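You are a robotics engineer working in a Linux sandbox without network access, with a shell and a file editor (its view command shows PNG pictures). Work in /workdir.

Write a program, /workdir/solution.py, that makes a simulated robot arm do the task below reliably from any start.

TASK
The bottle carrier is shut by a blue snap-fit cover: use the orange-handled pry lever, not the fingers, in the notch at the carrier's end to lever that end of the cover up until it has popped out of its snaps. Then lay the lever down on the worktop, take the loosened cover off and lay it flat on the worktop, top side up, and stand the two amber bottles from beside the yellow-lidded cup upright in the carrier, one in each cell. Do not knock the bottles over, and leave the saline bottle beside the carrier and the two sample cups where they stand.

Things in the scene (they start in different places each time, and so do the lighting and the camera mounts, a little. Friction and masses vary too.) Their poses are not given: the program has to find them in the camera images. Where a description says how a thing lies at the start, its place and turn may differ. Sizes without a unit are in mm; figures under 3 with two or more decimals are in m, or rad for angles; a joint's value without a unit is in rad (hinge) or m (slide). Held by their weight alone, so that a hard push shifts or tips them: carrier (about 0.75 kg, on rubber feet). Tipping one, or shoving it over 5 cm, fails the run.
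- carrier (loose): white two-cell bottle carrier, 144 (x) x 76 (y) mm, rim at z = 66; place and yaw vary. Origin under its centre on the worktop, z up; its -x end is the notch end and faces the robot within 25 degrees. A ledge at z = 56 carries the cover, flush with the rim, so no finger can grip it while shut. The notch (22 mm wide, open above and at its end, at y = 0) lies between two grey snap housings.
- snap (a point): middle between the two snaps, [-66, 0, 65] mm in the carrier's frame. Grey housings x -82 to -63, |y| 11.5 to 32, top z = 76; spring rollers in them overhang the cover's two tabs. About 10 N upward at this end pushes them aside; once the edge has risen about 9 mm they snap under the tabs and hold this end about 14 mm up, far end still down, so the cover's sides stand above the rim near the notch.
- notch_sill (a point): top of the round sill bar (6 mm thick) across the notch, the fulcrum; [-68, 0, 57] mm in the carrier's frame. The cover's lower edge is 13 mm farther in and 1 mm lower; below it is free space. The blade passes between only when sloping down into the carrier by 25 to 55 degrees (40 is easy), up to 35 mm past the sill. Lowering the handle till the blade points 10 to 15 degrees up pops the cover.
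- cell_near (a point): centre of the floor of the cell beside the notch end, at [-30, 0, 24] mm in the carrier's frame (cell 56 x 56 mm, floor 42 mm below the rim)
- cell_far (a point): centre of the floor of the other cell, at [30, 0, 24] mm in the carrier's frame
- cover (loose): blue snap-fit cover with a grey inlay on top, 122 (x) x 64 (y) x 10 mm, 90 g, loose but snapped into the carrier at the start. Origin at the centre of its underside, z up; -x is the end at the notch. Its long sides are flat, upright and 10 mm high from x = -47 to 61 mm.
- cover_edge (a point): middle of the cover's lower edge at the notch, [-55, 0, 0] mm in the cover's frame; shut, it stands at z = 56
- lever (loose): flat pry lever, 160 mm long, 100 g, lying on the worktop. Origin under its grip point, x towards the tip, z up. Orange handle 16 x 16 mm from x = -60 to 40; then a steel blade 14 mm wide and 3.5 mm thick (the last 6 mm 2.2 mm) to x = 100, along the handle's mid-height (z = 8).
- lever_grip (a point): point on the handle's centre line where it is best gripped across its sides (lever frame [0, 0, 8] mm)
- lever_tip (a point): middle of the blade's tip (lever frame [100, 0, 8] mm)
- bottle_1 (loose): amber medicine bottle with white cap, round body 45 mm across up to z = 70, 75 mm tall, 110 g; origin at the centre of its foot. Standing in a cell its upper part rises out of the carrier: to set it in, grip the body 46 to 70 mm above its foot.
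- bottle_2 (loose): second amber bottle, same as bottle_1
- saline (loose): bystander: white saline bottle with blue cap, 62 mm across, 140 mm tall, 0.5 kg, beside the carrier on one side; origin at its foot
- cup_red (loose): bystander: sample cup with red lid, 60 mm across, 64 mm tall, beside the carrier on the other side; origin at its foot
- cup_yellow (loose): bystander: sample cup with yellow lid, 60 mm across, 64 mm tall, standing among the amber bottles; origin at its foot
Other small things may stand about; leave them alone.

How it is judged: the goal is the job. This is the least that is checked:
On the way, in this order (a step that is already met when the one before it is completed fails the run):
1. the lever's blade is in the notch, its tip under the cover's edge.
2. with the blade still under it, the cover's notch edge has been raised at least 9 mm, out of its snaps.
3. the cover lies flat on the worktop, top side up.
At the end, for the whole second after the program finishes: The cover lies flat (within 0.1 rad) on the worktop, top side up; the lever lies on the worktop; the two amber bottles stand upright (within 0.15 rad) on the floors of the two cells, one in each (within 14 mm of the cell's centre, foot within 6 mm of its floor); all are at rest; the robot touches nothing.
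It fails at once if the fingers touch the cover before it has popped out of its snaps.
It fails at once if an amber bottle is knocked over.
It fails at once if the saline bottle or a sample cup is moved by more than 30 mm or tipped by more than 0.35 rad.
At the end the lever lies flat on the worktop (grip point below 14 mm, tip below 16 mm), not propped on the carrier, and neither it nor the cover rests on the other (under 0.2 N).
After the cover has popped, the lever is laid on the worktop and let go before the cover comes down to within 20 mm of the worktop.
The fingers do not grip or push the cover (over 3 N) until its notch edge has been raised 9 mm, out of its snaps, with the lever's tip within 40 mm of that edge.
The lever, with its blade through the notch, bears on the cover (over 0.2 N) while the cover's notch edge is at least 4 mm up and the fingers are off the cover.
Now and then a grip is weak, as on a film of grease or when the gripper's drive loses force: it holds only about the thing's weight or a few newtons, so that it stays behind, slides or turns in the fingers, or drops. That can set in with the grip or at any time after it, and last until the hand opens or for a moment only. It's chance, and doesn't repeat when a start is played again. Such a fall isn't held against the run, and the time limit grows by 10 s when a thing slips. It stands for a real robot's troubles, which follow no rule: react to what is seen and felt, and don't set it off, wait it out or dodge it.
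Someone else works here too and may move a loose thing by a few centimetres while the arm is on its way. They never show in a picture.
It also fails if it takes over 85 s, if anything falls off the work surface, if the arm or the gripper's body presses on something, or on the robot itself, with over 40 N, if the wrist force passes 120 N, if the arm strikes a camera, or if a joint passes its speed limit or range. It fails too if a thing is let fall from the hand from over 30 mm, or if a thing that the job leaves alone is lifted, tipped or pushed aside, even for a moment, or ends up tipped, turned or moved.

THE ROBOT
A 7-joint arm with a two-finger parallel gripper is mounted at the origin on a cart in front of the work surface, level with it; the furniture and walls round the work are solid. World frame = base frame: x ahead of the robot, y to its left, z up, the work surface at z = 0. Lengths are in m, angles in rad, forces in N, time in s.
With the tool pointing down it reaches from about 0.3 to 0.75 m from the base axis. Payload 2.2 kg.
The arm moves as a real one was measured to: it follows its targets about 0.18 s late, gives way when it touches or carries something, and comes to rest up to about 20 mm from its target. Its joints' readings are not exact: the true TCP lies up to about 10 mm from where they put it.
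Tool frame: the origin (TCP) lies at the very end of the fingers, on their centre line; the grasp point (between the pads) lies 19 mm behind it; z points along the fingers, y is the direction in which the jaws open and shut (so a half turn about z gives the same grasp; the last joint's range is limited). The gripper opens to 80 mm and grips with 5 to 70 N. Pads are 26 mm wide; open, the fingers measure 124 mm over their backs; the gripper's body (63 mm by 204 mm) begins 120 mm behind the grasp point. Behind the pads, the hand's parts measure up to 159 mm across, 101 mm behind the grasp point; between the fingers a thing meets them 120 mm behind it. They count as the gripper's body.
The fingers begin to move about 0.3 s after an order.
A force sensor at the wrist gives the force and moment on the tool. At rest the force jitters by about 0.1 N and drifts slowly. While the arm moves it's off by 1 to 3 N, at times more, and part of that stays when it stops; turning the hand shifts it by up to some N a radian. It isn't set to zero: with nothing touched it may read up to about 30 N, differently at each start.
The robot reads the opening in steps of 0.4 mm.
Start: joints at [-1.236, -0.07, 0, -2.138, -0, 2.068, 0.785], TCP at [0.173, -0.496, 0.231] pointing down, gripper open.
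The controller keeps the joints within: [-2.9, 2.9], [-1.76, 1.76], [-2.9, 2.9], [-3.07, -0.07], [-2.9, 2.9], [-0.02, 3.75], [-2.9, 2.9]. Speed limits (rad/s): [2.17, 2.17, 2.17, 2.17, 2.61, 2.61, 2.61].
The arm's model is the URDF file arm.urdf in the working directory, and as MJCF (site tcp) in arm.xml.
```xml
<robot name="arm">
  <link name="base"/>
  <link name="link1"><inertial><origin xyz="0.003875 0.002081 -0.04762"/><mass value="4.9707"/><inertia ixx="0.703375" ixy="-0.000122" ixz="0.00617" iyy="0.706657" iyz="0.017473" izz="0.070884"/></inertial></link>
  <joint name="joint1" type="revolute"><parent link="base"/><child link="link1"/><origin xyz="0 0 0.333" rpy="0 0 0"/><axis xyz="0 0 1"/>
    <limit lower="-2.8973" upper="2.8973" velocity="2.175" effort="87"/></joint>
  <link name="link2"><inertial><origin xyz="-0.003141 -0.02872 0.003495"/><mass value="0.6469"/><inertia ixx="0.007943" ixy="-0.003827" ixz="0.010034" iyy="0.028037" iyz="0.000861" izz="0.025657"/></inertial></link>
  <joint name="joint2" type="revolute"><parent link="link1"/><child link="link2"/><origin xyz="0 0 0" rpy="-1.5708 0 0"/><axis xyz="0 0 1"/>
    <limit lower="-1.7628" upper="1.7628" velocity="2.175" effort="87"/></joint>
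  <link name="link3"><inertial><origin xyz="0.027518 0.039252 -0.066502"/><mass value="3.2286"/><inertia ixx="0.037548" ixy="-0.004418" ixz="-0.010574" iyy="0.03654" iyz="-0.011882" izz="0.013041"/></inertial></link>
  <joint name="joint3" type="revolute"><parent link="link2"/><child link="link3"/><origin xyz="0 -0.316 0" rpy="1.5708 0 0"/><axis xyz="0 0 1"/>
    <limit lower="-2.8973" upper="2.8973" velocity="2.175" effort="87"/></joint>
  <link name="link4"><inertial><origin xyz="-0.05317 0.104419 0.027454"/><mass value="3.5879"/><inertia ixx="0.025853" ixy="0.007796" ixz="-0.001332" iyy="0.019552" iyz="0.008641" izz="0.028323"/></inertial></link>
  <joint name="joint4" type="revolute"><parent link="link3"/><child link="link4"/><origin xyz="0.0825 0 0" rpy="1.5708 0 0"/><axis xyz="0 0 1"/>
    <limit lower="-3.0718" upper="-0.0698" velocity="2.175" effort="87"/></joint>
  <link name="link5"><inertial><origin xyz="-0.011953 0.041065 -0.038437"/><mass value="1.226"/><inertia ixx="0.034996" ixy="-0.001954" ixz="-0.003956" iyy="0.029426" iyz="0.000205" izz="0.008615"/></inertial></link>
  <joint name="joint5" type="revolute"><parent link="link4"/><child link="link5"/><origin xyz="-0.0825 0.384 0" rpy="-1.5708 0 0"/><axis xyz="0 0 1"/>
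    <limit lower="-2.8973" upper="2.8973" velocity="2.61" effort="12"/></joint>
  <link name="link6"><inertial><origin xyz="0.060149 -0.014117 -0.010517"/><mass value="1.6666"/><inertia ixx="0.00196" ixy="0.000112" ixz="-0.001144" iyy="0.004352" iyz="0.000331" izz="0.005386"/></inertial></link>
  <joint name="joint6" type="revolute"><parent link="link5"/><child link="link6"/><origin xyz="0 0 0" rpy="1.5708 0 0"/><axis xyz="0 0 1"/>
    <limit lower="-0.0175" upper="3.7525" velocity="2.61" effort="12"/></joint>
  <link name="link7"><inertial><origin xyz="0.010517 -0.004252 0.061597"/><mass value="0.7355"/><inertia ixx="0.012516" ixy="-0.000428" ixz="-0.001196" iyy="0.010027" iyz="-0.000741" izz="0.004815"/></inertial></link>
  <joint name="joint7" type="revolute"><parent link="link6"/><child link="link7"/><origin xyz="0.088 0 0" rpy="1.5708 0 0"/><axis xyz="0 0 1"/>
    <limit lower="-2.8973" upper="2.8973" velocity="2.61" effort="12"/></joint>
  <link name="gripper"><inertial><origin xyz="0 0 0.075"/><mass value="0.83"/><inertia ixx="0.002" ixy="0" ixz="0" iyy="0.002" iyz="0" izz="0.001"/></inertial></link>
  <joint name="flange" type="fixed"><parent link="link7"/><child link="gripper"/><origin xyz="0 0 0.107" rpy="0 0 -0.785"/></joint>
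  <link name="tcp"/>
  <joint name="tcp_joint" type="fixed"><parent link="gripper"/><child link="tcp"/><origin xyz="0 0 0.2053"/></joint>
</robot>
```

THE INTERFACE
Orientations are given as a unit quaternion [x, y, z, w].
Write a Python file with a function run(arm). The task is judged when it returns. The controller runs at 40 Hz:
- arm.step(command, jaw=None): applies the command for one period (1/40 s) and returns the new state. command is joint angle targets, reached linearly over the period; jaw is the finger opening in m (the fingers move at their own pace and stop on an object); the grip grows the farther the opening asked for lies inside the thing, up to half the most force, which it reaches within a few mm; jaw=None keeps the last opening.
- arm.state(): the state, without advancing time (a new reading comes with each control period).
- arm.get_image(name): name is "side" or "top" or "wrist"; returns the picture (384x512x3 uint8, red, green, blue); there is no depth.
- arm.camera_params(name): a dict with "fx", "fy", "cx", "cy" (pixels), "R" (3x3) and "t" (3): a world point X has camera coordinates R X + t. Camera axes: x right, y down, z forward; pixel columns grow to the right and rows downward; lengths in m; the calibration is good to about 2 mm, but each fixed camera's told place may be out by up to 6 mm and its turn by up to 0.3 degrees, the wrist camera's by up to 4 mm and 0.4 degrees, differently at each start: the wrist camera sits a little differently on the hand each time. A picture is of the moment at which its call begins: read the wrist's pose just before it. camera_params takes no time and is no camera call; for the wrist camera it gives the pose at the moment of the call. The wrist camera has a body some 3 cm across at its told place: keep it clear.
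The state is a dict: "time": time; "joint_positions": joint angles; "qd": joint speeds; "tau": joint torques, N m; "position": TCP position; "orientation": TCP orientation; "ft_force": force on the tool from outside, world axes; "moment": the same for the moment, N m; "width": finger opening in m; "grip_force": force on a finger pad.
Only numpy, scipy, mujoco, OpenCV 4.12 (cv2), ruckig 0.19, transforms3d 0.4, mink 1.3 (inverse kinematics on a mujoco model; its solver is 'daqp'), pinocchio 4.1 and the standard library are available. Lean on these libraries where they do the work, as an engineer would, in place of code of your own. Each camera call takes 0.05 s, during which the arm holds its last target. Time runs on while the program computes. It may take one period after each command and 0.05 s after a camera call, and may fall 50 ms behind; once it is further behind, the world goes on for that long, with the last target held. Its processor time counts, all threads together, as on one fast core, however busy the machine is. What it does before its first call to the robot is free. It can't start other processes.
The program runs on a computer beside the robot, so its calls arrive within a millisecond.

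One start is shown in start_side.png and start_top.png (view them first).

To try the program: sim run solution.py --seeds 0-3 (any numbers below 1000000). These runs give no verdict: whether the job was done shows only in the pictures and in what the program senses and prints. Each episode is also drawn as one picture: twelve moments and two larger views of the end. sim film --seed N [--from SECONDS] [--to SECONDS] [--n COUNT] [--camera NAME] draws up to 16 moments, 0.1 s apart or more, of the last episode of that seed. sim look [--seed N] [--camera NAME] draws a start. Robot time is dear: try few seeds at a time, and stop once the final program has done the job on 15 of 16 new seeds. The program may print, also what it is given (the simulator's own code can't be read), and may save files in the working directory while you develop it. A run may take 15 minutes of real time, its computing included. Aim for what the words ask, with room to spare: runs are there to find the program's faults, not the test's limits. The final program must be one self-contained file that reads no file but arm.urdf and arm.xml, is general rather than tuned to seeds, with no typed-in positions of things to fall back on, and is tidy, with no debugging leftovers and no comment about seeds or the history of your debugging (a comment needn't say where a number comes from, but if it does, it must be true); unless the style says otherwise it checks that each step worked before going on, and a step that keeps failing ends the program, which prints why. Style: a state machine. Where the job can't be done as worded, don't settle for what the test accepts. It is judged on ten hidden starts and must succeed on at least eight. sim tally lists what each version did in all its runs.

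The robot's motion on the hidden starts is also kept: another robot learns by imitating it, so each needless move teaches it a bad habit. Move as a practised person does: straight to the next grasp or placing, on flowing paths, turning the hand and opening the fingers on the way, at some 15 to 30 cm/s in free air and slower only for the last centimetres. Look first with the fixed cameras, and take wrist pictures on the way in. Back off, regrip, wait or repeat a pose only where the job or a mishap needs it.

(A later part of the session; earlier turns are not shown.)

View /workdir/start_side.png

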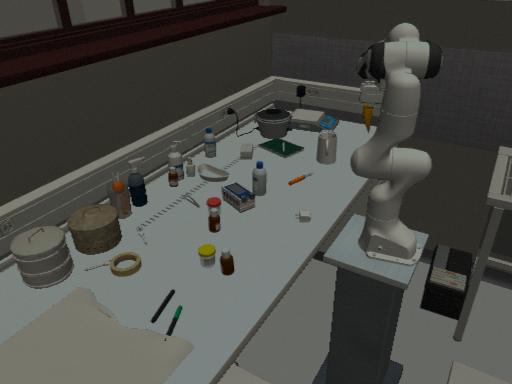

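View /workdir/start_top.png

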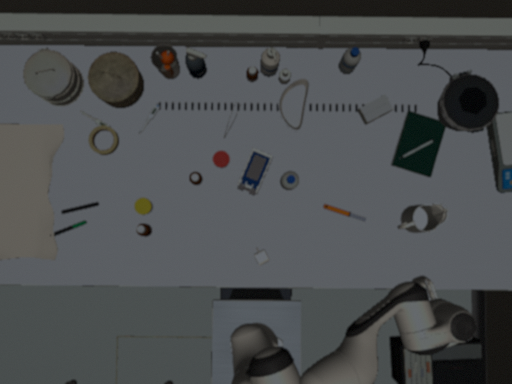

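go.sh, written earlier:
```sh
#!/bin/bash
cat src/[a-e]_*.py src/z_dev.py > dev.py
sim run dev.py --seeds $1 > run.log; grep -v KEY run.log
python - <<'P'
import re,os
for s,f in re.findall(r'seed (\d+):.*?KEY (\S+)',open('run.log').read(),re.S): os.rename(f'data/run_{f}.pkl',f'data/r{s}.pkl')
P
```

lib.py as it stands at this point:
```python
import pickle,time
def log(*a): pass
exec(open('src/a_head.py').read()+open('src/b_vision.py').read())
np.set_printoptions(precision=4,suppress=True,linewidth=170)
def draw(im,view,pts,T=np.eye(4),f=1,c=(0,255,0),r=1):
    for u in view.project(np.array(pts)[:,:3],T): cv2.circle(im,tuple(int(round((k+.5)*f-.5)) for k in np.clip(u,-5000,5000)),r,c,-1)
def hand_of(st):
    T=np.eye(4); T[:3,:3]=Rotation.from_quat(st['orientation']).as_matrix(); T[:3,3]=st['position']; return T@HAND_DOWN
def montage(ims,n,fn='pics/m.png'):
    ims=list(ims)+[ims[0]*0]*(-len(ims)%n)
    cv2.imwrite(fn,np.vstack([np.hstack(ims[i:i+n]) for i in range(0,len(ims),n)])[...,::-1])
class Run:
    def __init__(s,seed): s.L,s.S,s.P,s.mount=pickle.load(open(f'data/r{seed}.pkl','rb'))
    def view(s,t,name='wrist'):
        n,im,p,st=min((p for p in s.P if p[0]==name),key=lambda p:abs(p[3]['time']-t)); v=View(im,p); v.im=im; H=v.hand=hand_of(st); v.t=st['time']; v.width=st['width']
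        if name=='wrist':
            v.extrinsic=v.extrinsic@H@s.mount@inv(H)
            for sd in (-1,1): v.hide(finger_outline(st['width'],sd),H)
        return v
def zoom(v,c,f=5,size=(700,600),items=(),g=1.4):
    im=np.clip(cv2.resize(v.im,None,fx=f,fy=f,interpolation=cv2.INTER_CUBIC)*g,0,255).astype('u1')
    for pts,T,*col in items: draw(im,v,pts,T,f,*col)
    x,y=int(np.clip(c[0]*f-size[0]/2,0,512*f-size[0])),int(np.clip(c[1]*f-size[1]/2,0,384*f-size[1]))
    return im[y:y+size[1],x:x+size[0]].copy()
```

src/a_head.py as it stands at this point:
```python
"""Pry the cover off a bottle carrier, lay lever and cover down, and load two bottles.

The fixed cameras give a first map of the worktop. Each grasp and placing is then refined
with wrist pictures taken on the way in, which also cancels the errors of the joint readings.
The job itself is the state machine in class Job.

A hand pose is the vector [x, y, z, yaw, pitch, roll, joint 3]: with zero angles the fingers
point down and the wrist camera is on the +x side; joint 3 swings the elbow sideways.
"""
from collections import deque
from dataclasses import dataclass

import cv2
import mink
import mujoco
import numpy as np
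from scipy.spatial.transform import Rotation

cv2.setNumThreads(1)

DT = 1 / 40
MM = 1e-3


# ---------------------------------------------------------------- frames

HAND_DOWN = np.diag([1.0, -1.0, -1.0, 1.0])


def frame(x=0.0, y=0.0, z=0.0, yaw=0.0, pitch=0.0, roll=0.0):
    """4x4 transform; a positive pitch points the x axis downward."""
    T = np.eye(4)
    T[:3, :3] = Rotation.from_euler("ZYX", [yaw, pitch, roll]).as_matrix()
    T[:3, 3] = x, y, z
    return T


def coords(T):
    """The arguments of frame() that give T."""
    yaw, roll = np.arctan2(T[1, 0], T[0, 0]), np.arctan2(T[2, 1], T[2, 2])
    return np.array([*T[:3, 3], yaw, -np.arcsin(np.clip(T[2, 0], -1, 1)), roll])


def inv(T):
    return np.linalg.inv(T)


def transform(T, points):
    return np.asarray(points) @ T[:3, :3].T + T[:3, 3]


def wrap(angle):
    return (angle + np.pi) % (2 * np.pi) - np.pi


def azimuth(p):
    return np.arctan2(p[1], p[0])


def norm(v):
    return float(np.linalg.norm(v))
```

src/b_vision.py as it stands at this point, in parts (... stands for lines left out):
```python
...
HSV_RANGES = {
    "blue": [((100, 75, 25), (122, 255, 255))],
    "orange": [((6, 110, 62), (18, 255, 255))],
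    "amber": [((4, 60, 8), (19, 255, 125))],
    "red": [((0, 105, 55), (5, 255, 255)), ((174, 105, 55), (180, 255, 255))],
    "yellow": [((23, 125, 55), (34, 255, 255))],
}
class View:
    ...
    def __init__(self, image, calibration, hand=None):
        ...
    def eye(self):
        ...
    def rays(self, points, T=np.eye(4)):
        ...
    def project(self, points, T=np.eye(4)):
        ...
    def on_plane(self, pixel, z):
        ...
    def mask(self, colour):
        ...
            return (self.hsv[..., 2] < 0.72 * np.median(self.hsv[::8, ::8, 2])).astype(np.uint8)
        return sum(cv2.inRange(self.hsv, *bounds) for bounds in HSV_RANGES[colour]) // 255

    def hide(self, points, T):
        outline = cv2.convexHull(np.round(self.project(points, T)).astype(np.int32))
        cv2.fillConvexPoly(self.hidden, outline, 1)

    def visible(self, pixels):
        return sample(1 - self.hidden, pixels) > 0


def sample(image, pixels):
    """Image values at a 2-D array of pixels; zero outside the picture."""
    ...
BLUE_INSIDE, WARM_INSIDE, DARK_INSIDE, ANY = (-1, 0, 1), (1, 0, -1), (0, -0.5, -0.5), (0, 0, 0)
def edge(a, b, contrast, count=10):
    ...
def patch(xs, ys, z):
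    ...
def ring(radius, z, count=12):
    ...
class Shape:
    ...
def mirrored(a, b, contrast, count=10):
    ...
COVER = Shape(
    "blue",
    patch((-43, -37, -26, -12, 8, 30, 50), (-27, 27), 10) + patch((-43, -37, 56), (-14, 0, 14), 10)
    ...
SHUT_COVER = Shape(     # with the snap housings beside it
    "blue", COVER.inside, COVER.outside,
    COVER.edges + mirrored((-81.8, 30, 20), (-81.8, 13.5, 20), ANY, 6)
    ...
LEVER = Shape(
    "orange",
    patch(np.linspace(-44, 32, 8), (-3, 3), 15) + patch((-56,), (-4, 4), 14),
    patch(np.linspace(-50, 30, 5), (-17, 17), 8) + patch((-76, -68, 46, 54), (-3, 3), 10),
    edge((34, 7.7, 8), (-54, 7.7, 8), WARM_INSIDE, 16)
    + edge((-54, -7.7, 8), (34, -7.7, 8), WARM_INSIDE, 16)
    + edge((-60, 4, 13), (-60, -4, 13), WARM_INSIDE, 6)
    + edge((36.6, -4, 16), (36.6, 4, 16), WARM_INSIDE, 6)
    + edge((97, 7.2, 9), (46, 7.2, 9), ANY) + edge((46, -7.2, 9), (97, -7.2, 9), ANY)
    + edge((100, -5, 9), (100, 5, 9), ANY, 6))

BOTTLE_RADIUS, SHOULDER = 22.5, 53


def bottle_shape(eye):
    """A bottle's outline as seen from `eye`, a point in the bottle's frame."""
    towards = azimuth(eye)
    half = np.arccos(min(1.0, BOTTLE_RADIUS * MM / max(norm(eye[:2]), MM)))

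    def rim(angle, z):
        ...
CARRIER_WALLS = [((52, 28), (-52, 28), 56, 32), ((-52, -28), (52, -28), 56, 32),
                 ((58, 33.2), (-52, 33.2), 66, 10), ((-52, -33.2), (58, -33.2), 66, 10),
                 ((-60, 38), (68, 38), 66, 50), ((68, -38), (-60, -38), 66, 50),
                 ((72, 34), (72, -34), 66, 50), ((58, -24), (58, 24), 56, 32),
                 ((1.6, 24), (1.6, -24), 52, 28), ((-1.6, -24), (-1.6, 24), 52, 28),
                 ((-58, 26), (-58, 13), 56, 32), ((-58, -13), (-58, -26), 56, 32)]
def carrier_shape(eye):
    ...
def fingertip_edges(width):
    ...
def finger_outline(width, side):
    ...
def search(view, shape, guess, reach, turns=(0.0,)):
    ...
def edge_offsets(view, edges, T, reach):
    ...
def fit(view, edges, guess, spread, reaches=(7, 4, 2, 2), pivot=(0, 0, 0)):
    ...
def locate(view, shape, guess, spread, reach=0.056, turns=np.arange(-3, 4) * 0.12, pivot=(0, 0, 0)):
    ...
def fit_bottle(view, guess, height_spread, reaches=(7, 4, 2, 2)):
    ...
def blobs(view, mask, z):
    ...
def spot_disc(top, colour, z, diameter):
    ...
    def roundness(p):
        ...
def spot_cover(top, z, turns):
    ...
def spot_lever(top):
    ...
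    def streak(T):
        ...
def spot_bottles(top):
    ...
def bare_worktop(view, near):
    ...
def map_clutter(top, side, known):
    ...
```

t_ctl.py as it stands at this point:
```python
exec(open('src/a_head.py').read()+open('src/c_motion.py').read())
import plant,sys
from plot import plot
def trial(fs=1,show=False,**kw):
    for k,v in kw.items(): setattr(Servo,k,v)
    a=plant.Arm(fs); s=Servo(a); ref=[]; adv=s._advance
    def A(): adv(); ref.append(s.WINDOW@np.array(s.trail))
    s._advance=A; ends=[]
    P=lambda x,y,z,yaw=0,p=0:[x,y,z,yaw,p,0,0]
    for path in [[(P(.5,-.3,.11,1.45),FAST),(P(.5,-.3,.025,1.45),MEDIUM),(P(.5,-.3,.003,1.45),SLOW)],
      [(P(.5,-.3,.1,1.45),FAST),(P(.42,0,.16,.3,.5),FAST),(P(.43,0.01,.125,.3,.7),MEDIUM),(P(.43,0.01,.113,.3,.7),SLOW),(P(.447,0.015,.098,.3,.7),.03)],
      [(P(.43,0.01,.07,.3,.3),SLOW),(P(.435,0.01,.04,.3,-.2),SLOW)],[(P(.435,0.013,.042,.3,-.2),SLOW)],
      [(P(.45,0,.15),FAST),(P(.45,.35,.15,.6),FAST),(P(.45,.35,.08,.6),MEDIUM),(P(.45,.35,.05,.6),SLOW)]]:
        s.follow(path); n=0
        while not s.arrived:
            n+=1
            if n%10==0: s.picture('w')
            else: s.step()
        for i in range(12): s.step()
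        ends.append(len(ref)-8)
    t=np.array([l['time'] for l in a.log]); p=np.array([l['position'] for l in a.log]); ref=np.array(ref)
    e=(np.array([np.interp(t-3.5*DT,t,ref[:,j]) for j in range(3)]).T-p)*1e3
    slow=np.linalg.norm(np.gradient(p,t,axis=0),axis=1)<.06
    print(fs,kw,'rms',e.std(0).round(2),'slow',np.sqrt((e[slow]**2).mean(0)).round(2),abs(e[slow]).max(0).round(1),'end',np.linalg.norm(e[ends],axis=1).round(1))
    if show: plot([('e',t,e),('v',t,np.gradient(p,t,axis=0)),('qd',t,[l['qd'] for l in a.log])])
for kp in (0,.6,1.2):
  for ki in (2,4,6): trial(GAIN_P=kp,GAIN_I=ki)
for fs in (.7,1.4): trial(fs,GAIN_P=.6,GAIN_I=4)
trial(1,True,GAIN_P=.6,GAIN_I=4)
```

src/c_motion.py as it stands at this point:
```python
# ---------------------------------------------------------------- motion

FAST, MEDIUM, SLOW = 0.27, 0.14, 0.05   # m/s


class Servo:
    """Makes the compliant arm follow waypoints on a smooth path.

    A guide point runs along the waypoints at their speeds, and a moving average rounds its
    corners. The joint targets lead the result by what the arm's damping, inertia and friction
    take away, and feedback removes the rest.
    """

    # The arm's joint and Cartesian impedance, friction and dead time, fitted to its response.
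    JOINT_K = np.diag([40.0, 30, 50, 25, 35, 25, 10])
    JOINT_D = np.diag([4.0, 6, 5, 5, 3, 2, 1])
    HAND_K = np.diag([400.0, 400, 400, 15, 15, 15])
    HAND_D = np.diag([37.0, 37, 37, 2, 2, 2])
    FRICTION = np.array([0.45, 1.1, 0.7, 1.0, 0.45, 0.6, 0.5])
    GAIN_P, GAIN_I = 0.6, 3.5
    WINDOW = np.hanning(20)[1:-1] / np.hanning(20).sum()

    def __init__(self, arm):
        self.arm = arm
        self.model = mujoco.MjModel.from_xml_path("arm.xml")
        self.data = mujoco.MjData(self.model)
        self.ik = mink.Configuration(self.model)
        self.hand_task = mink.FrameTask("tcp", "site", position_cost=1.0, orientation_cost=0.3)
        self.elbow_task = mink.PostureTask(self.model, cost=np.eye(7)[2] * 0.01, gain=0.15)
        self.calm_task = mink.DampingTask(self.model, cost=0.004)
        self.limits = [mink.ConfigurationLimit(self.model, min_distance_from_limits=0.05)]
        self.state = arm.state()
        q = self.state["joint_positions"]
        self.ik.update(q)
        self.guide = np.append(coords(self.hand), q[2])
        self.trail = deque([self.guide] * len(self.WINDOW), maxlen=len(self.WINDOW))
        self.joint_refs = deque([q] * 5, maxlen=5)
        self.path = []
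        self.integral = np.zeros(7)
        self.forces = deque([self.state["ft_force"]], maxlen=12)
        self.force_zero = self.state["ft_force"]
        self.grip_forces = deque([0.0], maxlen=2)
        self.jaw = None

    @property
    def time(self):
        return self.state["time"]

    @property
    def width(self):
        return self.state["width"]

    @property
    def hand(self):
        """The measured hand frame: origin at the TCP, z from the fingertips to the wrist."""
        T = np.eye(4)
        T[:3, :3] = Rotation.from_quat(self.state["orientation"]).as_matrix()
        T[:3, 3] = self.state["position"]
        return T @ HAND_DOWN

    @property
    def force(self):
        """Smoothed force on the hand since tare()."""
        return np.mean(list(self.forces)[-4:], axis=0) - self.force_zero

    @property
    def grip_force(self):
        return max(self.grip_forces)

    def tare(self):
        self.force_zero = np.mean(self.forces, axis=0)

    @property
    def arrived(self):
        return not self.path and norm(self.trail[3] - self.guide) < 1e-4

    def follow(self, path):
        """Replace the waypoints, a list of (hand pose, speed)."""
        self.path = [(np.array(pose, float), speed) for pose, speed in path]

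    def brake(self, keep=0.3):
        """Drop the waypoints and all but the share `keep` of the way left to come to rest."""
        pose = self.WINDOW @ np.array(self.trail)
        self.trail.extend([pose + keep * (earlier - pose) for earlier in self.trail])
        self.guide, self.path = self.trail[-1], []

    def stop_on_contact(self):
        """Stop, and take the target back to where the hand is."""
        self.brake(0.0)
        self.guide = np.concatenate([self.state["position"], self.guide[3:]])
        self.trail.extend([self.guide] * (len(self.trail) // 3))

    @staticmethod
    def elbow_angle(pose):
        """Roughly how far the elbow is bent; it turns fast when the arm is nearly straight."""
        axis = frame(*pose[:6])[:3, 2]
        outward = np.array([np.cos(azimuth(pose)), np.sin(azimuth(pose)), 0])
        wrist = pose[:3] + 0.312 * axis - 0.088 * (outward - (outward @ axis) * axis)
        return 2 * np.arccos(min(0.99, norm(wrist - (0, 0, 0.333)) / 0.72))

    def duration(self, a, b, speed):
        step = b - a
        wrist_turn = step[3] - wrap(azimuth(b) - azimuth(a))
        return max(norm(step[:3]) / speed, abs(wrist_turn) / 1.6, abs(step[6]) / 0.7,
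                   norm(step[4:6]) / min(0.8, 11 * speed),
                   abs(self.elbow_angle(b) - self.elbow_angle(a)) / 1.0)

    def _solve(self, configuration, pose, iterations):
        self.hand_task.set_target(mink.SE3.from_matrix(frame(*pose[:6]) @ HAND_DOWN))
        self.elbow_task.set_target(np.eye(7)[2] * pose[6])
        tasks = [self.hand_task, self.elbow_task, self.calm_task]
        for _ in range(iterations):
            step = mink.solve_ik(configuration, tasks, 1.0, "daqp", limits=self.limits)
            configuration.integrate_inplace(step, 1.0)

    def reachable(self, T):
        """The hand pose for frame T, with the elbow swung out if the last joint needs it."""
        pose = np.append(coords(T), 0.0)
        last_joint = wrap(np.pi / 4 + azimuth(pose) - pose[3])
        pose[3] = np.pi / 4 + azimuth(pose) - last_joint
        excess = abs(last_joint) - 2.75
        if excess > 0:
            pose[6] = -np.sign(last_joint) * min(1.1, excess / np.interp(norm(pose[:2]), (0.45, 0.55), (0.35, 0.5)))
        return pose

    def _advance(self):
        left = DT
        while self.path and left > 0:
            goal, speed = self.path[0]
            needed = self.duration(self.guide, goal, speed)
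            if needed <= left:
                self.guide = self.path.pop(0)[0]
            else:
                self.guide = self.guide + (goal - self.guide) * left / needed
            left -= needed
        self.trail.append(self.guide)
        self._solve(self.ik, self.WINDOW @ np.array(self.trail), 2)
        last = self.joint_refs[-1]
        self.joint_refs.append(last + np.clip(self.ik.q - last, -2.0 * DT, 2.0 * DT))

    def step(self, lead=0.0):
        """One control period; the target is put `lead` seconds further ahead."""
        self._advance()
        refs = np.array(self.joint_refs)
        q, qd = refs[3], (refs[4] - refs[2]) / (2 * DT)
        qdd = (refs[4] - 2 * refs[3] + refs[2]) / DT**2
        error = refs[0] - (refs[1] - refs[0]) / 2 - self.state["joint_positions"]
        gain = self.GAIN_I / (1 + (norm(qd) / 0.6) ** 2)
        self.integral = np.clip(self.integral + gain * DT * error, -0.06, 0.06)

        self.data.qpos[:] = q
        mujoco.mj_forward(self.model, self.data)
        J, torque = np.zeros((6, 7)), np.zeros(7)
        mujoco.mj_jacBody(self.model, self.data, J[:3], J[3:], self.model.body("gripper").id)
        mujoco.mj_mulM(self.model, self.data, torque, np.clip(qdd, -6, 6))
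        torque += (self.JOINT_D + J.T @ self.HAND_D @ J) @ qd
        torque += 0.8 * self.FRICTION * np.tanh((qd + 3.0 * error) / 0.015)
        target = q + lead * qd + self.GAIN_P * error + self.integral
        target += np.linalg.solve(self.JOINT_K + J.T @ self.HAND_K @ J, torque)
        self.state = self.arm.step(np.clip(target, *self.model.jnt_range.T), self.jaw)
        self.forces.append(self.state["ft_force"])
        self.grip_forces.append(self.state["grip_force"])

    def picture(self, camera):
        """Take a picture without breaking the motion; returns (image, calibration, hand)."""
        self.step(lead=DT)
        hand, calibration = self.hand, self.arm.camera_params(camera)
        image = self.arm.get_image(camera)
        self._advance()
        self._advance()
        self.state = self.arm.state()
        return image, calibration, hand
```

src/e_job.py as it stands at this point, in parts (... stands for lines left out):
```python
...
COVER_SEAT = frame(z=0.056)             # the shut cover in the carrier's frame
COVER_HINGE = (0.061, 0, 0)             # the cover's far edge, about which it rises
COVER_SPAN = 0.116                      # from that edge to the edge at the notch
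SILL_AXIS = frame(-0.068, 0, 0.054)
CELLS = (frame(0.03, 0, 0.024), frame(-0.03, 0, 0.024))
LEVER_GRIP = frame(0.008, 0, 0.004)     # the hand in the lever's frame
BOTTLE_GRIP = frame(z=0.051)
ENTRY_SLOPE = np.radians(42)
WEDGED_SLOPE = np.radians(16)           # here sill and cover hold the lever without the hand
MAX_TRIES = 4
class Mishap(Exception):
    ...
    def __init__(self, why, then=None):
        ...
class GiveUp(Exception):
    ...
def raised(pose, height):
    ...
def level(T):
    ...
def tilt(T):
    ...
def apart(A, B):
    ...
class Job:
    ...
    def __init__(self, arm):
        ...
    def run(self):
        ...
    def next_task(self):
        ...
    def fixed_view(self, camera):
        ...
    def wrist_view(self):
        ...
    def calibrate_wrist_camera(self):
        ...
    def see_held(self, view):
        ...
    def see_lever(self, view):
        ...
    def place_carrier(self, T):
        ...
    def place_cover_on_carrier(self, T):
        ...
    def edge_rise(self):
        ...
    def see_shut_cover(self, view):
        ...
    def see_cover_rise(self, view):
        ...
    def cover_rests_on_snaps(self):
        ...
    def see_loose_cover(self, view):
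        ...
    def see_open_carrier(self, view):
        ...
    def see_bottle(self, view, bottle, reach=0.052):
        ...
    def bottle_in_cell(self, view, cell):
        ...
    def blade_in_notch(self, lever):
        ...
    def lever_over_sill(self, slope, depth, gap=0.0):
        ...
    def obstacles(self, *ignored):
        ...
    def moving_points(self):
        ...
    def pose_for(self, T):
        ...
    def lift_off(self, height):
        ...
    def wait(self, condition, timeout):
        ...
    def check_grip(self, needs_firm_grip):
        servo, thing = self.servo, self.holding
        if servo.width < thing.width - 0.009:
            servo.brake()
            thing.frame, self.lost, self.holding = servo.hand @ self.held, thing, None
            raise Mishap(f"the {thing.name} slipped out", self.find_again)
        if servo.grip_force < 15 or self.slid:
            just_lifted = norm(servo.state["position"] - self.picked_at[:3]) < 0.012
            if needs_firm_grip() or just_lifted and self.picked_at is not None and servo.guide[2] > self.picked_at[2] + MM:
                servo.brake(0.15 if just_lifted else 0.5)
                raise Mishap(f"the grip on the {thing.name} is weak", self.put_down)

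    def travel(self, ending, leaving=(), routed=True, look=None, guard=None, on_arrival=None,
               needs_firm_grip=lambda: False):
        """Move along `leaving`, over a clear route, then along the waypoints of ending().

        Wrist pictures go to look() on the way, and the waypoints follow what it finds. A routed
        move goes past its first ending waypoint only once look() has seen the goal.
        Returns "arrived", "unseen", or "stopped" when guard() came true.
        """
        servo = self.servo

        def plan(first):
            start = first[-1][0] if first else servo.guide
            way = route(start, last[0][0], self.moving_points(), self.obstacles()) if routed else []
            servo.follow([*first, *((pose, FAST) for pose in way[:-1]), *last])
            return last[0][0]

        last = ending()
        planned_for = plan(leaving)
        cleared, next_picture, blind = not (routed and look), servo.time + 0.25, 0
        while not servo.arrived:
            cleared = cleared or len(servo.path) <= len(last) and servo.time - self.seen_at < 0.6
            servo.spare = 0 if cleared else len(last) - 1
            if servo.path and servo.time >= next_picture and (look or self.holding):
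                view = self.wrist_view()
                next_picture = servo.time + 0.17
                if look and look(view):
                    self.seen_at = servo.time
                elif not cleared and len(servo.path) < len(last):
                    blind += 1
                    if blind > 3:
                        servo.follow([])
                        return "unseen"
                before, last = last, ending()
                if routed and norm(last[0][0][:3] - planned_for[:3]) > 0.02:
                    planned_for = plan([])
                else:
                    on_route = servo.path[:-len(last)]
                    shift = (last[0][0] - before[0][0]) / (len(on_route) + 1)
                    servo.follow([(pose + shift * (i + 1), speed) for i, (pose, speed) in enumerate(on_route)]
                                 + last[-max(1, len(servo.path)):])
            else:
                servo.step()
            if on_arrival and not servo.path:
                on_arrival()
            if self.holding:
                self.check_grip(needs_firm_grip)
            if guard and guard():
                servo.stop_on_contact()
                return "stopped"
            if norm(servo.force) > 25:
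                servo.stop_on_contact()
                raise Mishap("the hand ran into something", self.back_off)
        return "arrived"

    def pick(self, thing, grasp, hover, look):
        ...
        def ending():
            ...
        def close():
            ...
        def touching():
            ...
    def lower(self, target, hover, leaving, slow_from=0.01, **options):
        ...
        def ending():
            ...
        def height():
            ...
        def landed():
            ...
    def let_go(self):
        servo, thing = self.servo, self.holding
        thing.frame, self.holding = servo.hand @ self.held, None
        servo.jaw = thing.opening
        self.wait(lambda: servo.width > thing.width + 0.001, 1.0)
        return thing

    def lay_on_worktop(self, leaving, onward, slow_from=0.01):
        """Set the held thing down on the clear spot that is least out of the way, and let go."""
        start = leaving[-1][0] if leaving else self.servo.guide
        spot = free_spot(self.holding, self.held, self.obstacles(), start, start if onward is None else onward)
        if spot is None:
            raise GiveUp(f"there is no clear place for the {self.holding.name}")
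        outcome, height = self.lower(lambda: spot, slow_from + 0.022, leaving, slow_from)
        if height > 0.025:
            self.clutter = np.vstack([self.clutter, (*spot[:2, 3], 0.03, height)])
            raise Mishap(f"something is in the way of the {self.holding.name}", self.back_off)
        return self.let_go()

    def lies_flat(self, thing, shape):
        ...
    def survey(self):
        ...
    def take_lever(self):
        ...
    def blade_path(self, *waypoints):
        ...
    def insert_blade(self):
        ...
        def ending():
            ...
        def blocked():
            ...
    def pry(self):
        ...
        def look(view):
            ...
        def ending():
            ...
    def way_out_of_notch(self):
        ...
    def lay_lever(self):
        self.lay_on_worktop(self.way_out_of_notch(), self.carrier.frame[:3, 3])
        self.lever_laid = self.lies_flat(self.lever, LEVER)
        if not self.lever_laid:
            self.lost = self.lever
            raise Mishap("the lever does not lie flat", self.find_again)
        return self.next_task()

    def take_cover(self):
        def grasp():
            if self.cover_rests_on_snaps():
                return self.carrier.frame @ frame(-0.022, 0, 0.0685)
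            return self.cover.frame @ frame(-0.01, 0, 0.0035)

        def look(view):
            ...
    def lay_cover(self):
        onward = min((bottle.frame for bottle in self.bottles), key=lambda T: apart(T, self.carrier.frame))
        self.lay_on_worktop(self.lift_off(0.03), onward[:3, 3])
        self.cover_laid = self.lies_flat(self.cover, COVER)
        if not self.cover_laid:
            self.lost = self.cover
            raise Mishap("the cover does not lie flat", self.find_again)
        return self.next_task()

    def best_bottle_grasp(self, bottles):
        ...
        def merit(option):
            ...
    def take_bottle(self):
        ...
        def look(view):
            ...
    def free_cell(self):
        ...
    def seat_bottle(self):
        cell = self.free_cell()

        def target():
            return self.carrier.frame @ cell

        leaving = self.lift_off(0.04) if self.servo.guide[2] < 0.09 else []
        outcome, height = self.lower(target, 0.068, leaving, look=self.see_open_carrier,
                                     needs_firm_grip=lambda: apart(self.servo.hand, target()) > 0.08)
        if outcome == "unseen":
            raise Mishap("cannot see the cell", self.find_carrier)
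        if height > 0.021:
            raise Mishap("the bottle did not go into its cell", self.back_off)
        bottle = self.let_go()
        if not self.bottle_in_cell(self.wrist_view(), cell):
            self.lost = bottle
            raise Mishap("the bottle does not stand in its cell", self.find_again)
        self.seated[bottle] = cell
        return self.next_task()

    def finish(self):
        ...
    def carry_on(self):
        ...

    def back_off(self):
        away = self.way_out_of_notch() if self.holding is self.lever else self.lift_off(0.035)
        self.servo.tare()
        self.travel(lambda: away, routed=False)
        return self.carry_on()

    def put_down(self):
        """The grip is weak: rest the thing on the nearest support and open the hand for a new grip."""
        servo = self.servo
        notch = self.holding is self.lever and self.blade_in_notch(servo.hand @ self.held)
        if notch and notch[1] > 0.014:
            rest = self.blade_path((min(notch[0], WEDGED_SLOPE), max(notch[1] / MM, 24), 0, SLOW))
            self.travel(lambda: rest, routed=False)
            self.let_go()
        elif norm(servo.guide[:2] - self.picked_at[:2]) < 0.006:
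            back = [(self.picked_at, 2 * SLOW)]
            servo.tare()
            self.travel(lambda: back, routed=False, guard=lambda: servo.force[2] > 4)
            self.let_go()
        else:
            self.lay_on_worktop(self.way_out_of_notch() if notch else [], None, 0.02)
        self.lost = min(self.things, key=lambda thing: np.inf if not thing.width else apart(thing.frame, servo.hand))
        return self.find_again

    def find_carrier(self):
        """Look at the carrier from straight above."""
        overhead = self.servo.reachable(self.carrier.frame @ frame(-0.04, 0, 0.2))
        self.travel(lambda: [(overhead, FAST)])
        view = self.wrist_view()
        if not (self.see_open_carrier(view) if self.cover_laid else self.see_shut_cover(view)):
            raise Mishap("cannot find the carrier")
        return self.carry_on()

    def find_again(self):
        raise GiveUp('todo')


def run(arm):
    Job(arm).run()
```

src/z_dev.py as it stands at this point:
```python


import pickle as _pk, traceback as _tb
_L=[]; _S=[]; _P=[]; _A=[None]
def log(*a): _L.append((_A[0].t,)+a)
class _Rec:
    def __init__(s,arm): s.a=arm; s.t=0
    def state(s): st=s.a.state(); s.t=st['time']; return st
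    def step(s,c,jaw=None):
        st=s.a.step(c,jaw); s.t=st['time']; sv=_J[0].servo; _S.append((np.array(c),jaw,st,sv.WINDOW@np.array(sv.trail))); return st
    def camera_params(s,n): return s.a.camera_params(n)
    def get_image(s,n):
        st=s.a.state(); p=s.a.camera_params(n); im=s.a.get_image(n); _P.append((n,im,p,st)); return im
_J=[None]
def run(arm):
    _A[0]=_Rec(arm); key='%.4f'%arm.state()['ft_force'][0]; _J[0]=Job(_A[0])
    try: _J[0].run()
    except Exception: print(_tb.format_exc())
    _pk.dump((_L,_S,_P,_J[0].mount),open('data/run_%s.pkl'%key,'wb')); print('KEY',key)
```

```bash
cd /workdir; python - <<'E'
s=open('src/a_head.py').read()
s=s.replace("from collections import deque","from collections import Counter, deque\nfrom copy import copy")
open('src/a_head.py','w').write(s)
s=open('src/b_vision.py').read()
s=s.replace('''    def visible(self''','''    def without(self, points, T):
        """A copy in which the outline of these points is hidden too."""
        view = copy(self)
        view.hidden = self.hidden.copy()
        view.hide(points, T)
        return view

    def visible(self''')
s=s.replace('''BOTTLE_RADIUS, SHOULDER = 22.5, 53
''','''BOTTLE_RADIUS, SHOULDER = 22.5, 53
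BOTTLE_OUTLINE = ring(24.5, 0) + ring(24.5, 60) + ring(17, 92)
''')
open('src/b_vision.py','w').write(s)
s=open('src/c_motion.py').read()
s=s.replace("        self.path = []\n        self.integral","        self.path = []\n        self.withheld = 0       # the guide waits when only this many waypoints are left\n        self.integral")
s=s.replace("for pose, speed in path]\n","for pose, speed in path]\n        self.withheld = 0\n")
s=s.replace("while self.path and left > 0:","while len(self.path) > self.withheld and left > 0:")
open('src/c_motion.py','w').write(s)
s=open('src/e_job.py').read()
s=s.replace("servo.spare","servo.withheld")
a=s.index("        if servo.grip_force < 15"); b=s.index("    def travel(")
s=s[:a]+'''        if needs_firm_grip and (servo.grip_force < 15 or self.slid) and needs_firm_grip():
            servo.brake(0.15 if self.just_lifted() else 0.5)
            raise Mishap(f"the grip on the {thing.name} is weak", self.put_down)

    def just_lifted(self):
        return norm(self.servo.state["position"] - self.picked_at[:3]) < 0.012

'''+s[b:]
s=s.replace("needs_firm_grip=lambda: False):","needs_firm_grip=None):")
s=s.replace("def lay_on_worktop(self, leaving, onward, slow_from=0.01):","def lay_on_worktop(self, leaving, onward, slow_from=0.01, **options):")
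s=s.replace("self.lower(lambda: spot, slow_from + 0.022, leaving, slow_from)","self.lower(lambda: spot, slow_from + 0.022, leaving, slow_from, **options)")
s=s.replace("self.lay_on_worktop(self.lift_off(0.03), onward[:3, 3])","self.lay_on_worktop(self.lift_off(0.03), onward[:3, 3], needs_firm_grip=self.just_lifted)")
s=s.replace("self.carrier.frame[:3, 3])\n        self.lever_laid","self.carrier.frame[:3, 3], needs_firm_grip=self.just_lifted)\n        self.lever_laid")
s=s.replace("needs_firm_grip=lambda: apart(self.servo.hand, target()) > 0.08)","needs_firm_grip=lambda: apart(self.servo.hand, target()) > 0.07)")
s=s.replace('''            if self.cover_rests_on_snaps():
                return self.carrier.frame @ frame(-0.022, 0, 0.0685)
            return self.cover.frame @ frame(-0.01, 0, 0.0035)
''','''            T = self.cover.frame @ frame(-0.022, 0, 0.003)
            if apart(T, self.carrier.frame) < 0.07:     # keep the fingertips just above the rim
                T = level(T)
                T[2, 3] = max(T[2, 3], self.carrier.frame[2, 3] + 0.0685)
            return T
''')
a=s.index("    def put_down("); b=s.index("    def find_carrier(")
s=s[:a]+'''    def put_down(self):
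        """The grip is weak: rest the thing on the nearest support and open the hand for a new grip."""
        servo = self.servo
        self.lost = self.holding
        notch = self.holding is self.lever and self.blade_in_notch(servo.hand @ self.held)
        if notch and notch[1] > 0.014:
            wedged = self.blade_path((min(notch[0], WEDGED_SLOPE), max(notch[1] / MM, 24), 0, SLOW))
            self.travel(lambda: wedged, routed=False)
            self.let_go()
        elif norm(servo.guide[:2] - self.picked_at[:2]) < 0.012 and abs(servo.guide[3] - self.picked_at[3]) < 0.15:
            servo.tare()
            self.travel(lambda: [(self.picked_at, 1.5 * SLOW)], routed=False, guard=lambda: servo.force[2] > 4)
            self.let_go()
        else:
            self.lay_on_worktop(self.way_out_of_notch() if notch else [], None, 0.02)
        return self.find_again

'''+s[b:]
a=s.index("    def find_again("); b=s.index("def run(arm)")
s=s[:a]+'''    def find_again(self):
        """Open the hand and look for the lost thing from here, from higher up, then with the top camera."""
        servo, thing = self.servo, self.lost
        servo.jaw = thing.opening
        self.wait(lambda: servo.width > thing.width + 0.012 and servo.arrived, 1.2)
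        search_for = {self.lever: self.search_lever, self.cover: self.search_cover}.get(thing, self.search_bottle)
        if not search_for(self.wrist_view()):
            overhead = np.array([*thing.frame[:2, 3], 0.19, servo.guide[3], 0, 0, servo.guide[6]])
            self.travel(lambda: [(overhead, FAST)], self.lift_off(0.03) if servo.guide[2] < 0.09 else [])
            if not search_for(self.wrist_view()):
                return self.look_from_top
        self.seen_at = servo.time
        return self.next_task()

    def look_from_top(self):
        """Swing the arm out of the top camera's way and find the lost thing there."""
        thing = self.lost
        bearing = azimuth(thing.frame[:2, 3])
        bearing += 0.8 if bearing < -0.1 else -0.8
        aside = self.servo.reachable(frame(0.42 * np.cos(bearing), 0.42 * np.sin(bearing), 0.24, bearing))
        self.travel(lambda: [(aside, FAST)])
        top = self.fixed_view("top")
        if thing is self.lever:
            T = spot_lever(top)
        elif thing is self.cover:
            T = spot_cover(top, 0, np.arange(-31, 32) * 0.1)
        else:
            strays = [T for T in spot_bottles(top) if all(apart(T, b.frame) > 0.03 for b in self.bottles if b is not thing)]
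            T = min(strays, key=lambda T: apart(T, thing.frame), default=None)
        if T is None:
            raise GiveUp(f"the {thing.name} cannot be found in a pose from which it can be picked up")
        thing.frame = T
        raise Mishap(f"the {thing.name} was not where it was dropped", self.find_again)

    def search_around(self, view, thing, shape, tilt_spread):
        """Frame of a dropped thing that lies on the worktop, or else leans on or lies on something."""
        x, y, _, yaw = coords(thing.frame)[:4]
        turns = np.arange(-15, 16) * 0.2
        best = locate(view, shape, frame(x, y, 0, yaw), (0.02, 0.02, 0.005, 0.3, 0, 0), 0.1, turns)
        for z in (0.008, 0.035, 0.064):
            if best[1] < 0.88:
                other = locate(view, shape, frame(x, y, z, yaw), (0.02, 0.02, 0.02, 0.3, *tilt_spread), 0.1, turns)
                best = other if other[1] > best[1] + 0.04 else best
        return best[0] if best[1] > 0.75 else None

    def search_lever(self, view):
        T = None
        if apart(self.lever.frame, self.carrier.frame) < 0.2:
            guesses = (self.lever_over_sill(slope, self.blade_depth) for slope in np.radians((30, 16, 0, -18)))
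            T, share = max((locate(view, LEVER, guess, (0.01, 0.005, 0.001, 0.1, 0.2, 0), 0, pivot=(0.075, 0, 0.006))
                            for guess in guesses), key=lambda result: result[1])
            T = T if share and self.blade_in_notch(T) else None
        T = self.search_around(view, self.lever, LEVER, (0.3, 0)) if T is None else T
        if T is not None:
            self.lever.frame = T
            self.lever_laid = self.popped and T[2, 3] < 0.008 and tilt(T) < 0.06
        return T is not None

    def search_cover(self, view):
        on_snaps = self.carrier.frame @ COVER_SEAT @ frame(*COVER_HINGE, 0, 0.12) @ inv(frame(*COVER_HINGE))
        T, share = locate(view, COVER, on_snaps, (0.01, 0.01, 0.004, 0.1, 0.03, 0), 0)
        T = T if share > 0.88 else self.search_around(view, self.cover, COVER, (0.3, 0.3))
        if T is not None:
            self.cover.frame = T
            self.cover_laid = T[2, 3] < 0.008 and tilt(T) < 0.07
        return T is not None

    def search_bottle(self, view):
        bottle, cell = self.lost, self.free_cell()
        if self.see_open_carrier(view.without(BOTTLE_OUTLINE, self.carrier.frame @ cell)):
            for cell in CELLS:
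                if all(cell is not taken for taken in self.seated.values()) and self.bottle_in_cell(view, cell):
                    self.seated[bottle] = cell
                    self.place_carrier(self.carrier.frame)
                    return True
        bottle.frame = frame(*bottle.frame[:2, 3], self.carrier.frame[2, 3])
        return self.see_bottle(view, bottle, 0.09)


'''+s[b:]
open('src/e_job.py','w').write(s)
E
sed -i 's/_J\[0\].mount),open/_J[0].mount),open/' src/z_dev.py
./go.sh 0-7
```

```text
seed 0: ran (30.71 s, 0.08 s of it while the program computed)
  peaks (forces smoothed over 0.04 s; joint_speed as a share of its limit): {'wrist_N': 11.27, 'joint_speed': 0.5}
  printed:
    Done after 29.4 s.
seed 1: ran (32.65 s, 0.2 s of it while the program computed)
  peaks (forces smoothed over 0.04 s; joint_speed as a share of its limit): {'wrist_N': 6.67, 'joint_speed': 0.71}
  printed:
    Done after 31.2 s.
seed 2: ran (31.28 s, 0.26 s of it while the program computed)
  peaks (forces smoothed over 0.04 s; joint_speed as a share of its limit): {'wrist_N': 8.92, 'joint_speed': 0.46}; upsets: ['lever was moved 19 mm at 1.6 s']
  printed:
    Done after 29.9 s.
seed 3: ran (30.25 s, 0.2 s of it while the program computed)
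  peaks (forces smoothed over 0.04 s; joint_speed as a share of its limit): {'wrist_N': 9.58, 'joint_speed': 0.85}; upsets: ['lever was moved 25 mm at 1.2 s']
  printed:
    Done after 28.8 s.
seed 4: ran (32.09 s, 0.14 s of it while the program computed)
  peaks (forces smoothed over 0.04 s; joint_speed as a share of its limit): {'wrist_N': 7.35, 'joint_speed': 0.57}
  printed:
    25.1 s, seat_bottle: the bottle slipped out
    Done after 30.8 s.
seed 5: ran (30.81 s, 0.21 s of it while the program computed)
  peaks (forces smoothed over 0.04 s; joint_speed as a share of its limit): {'wrist_N': 7.66, 'joint_speed': 0.46}
  printed:
    Done after 29.4 s.
seed 6: ran (33.33 s, 0.08 s of it while the program computed)
  peaks (forces smoothed over 0.04 s; joint_speed as a share of its limit): {'wrist_N': 8.25, 'joint_speed': 0.86}
  printed:
    Done after 32.0 s.
seed 7: ran (31.17 s, 0.14 s of it while the program computed)
  peaks (forces smoothed over 0.04 s; joint_speed as a share of its limit): {'wrist_N': 8.74, 'joint_speed': 0.84}
  printed:
    Done after 29.9 s.
seed 0 drawn, picture: /workdir/pics/film_77_0.png
seed 1 drawn, picture: /workdir/pics/film_77_1.png
seed 2 drawn, picture: /workdir/pics/film_77_2.png
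seed 3 drawn, picture: /workdir/pics/film_77_3.png
seed 4 drawn, picture: /workdir/pics/film_77_4.png
seed 5 drawn, picture: /workdir/pics/film_77_5.png
seed 6 drawn, picture: /workdir/pics/film_77_6.png
seed 7 drawn, picture: /workdir/pics/film_77_7.png
8 run
```

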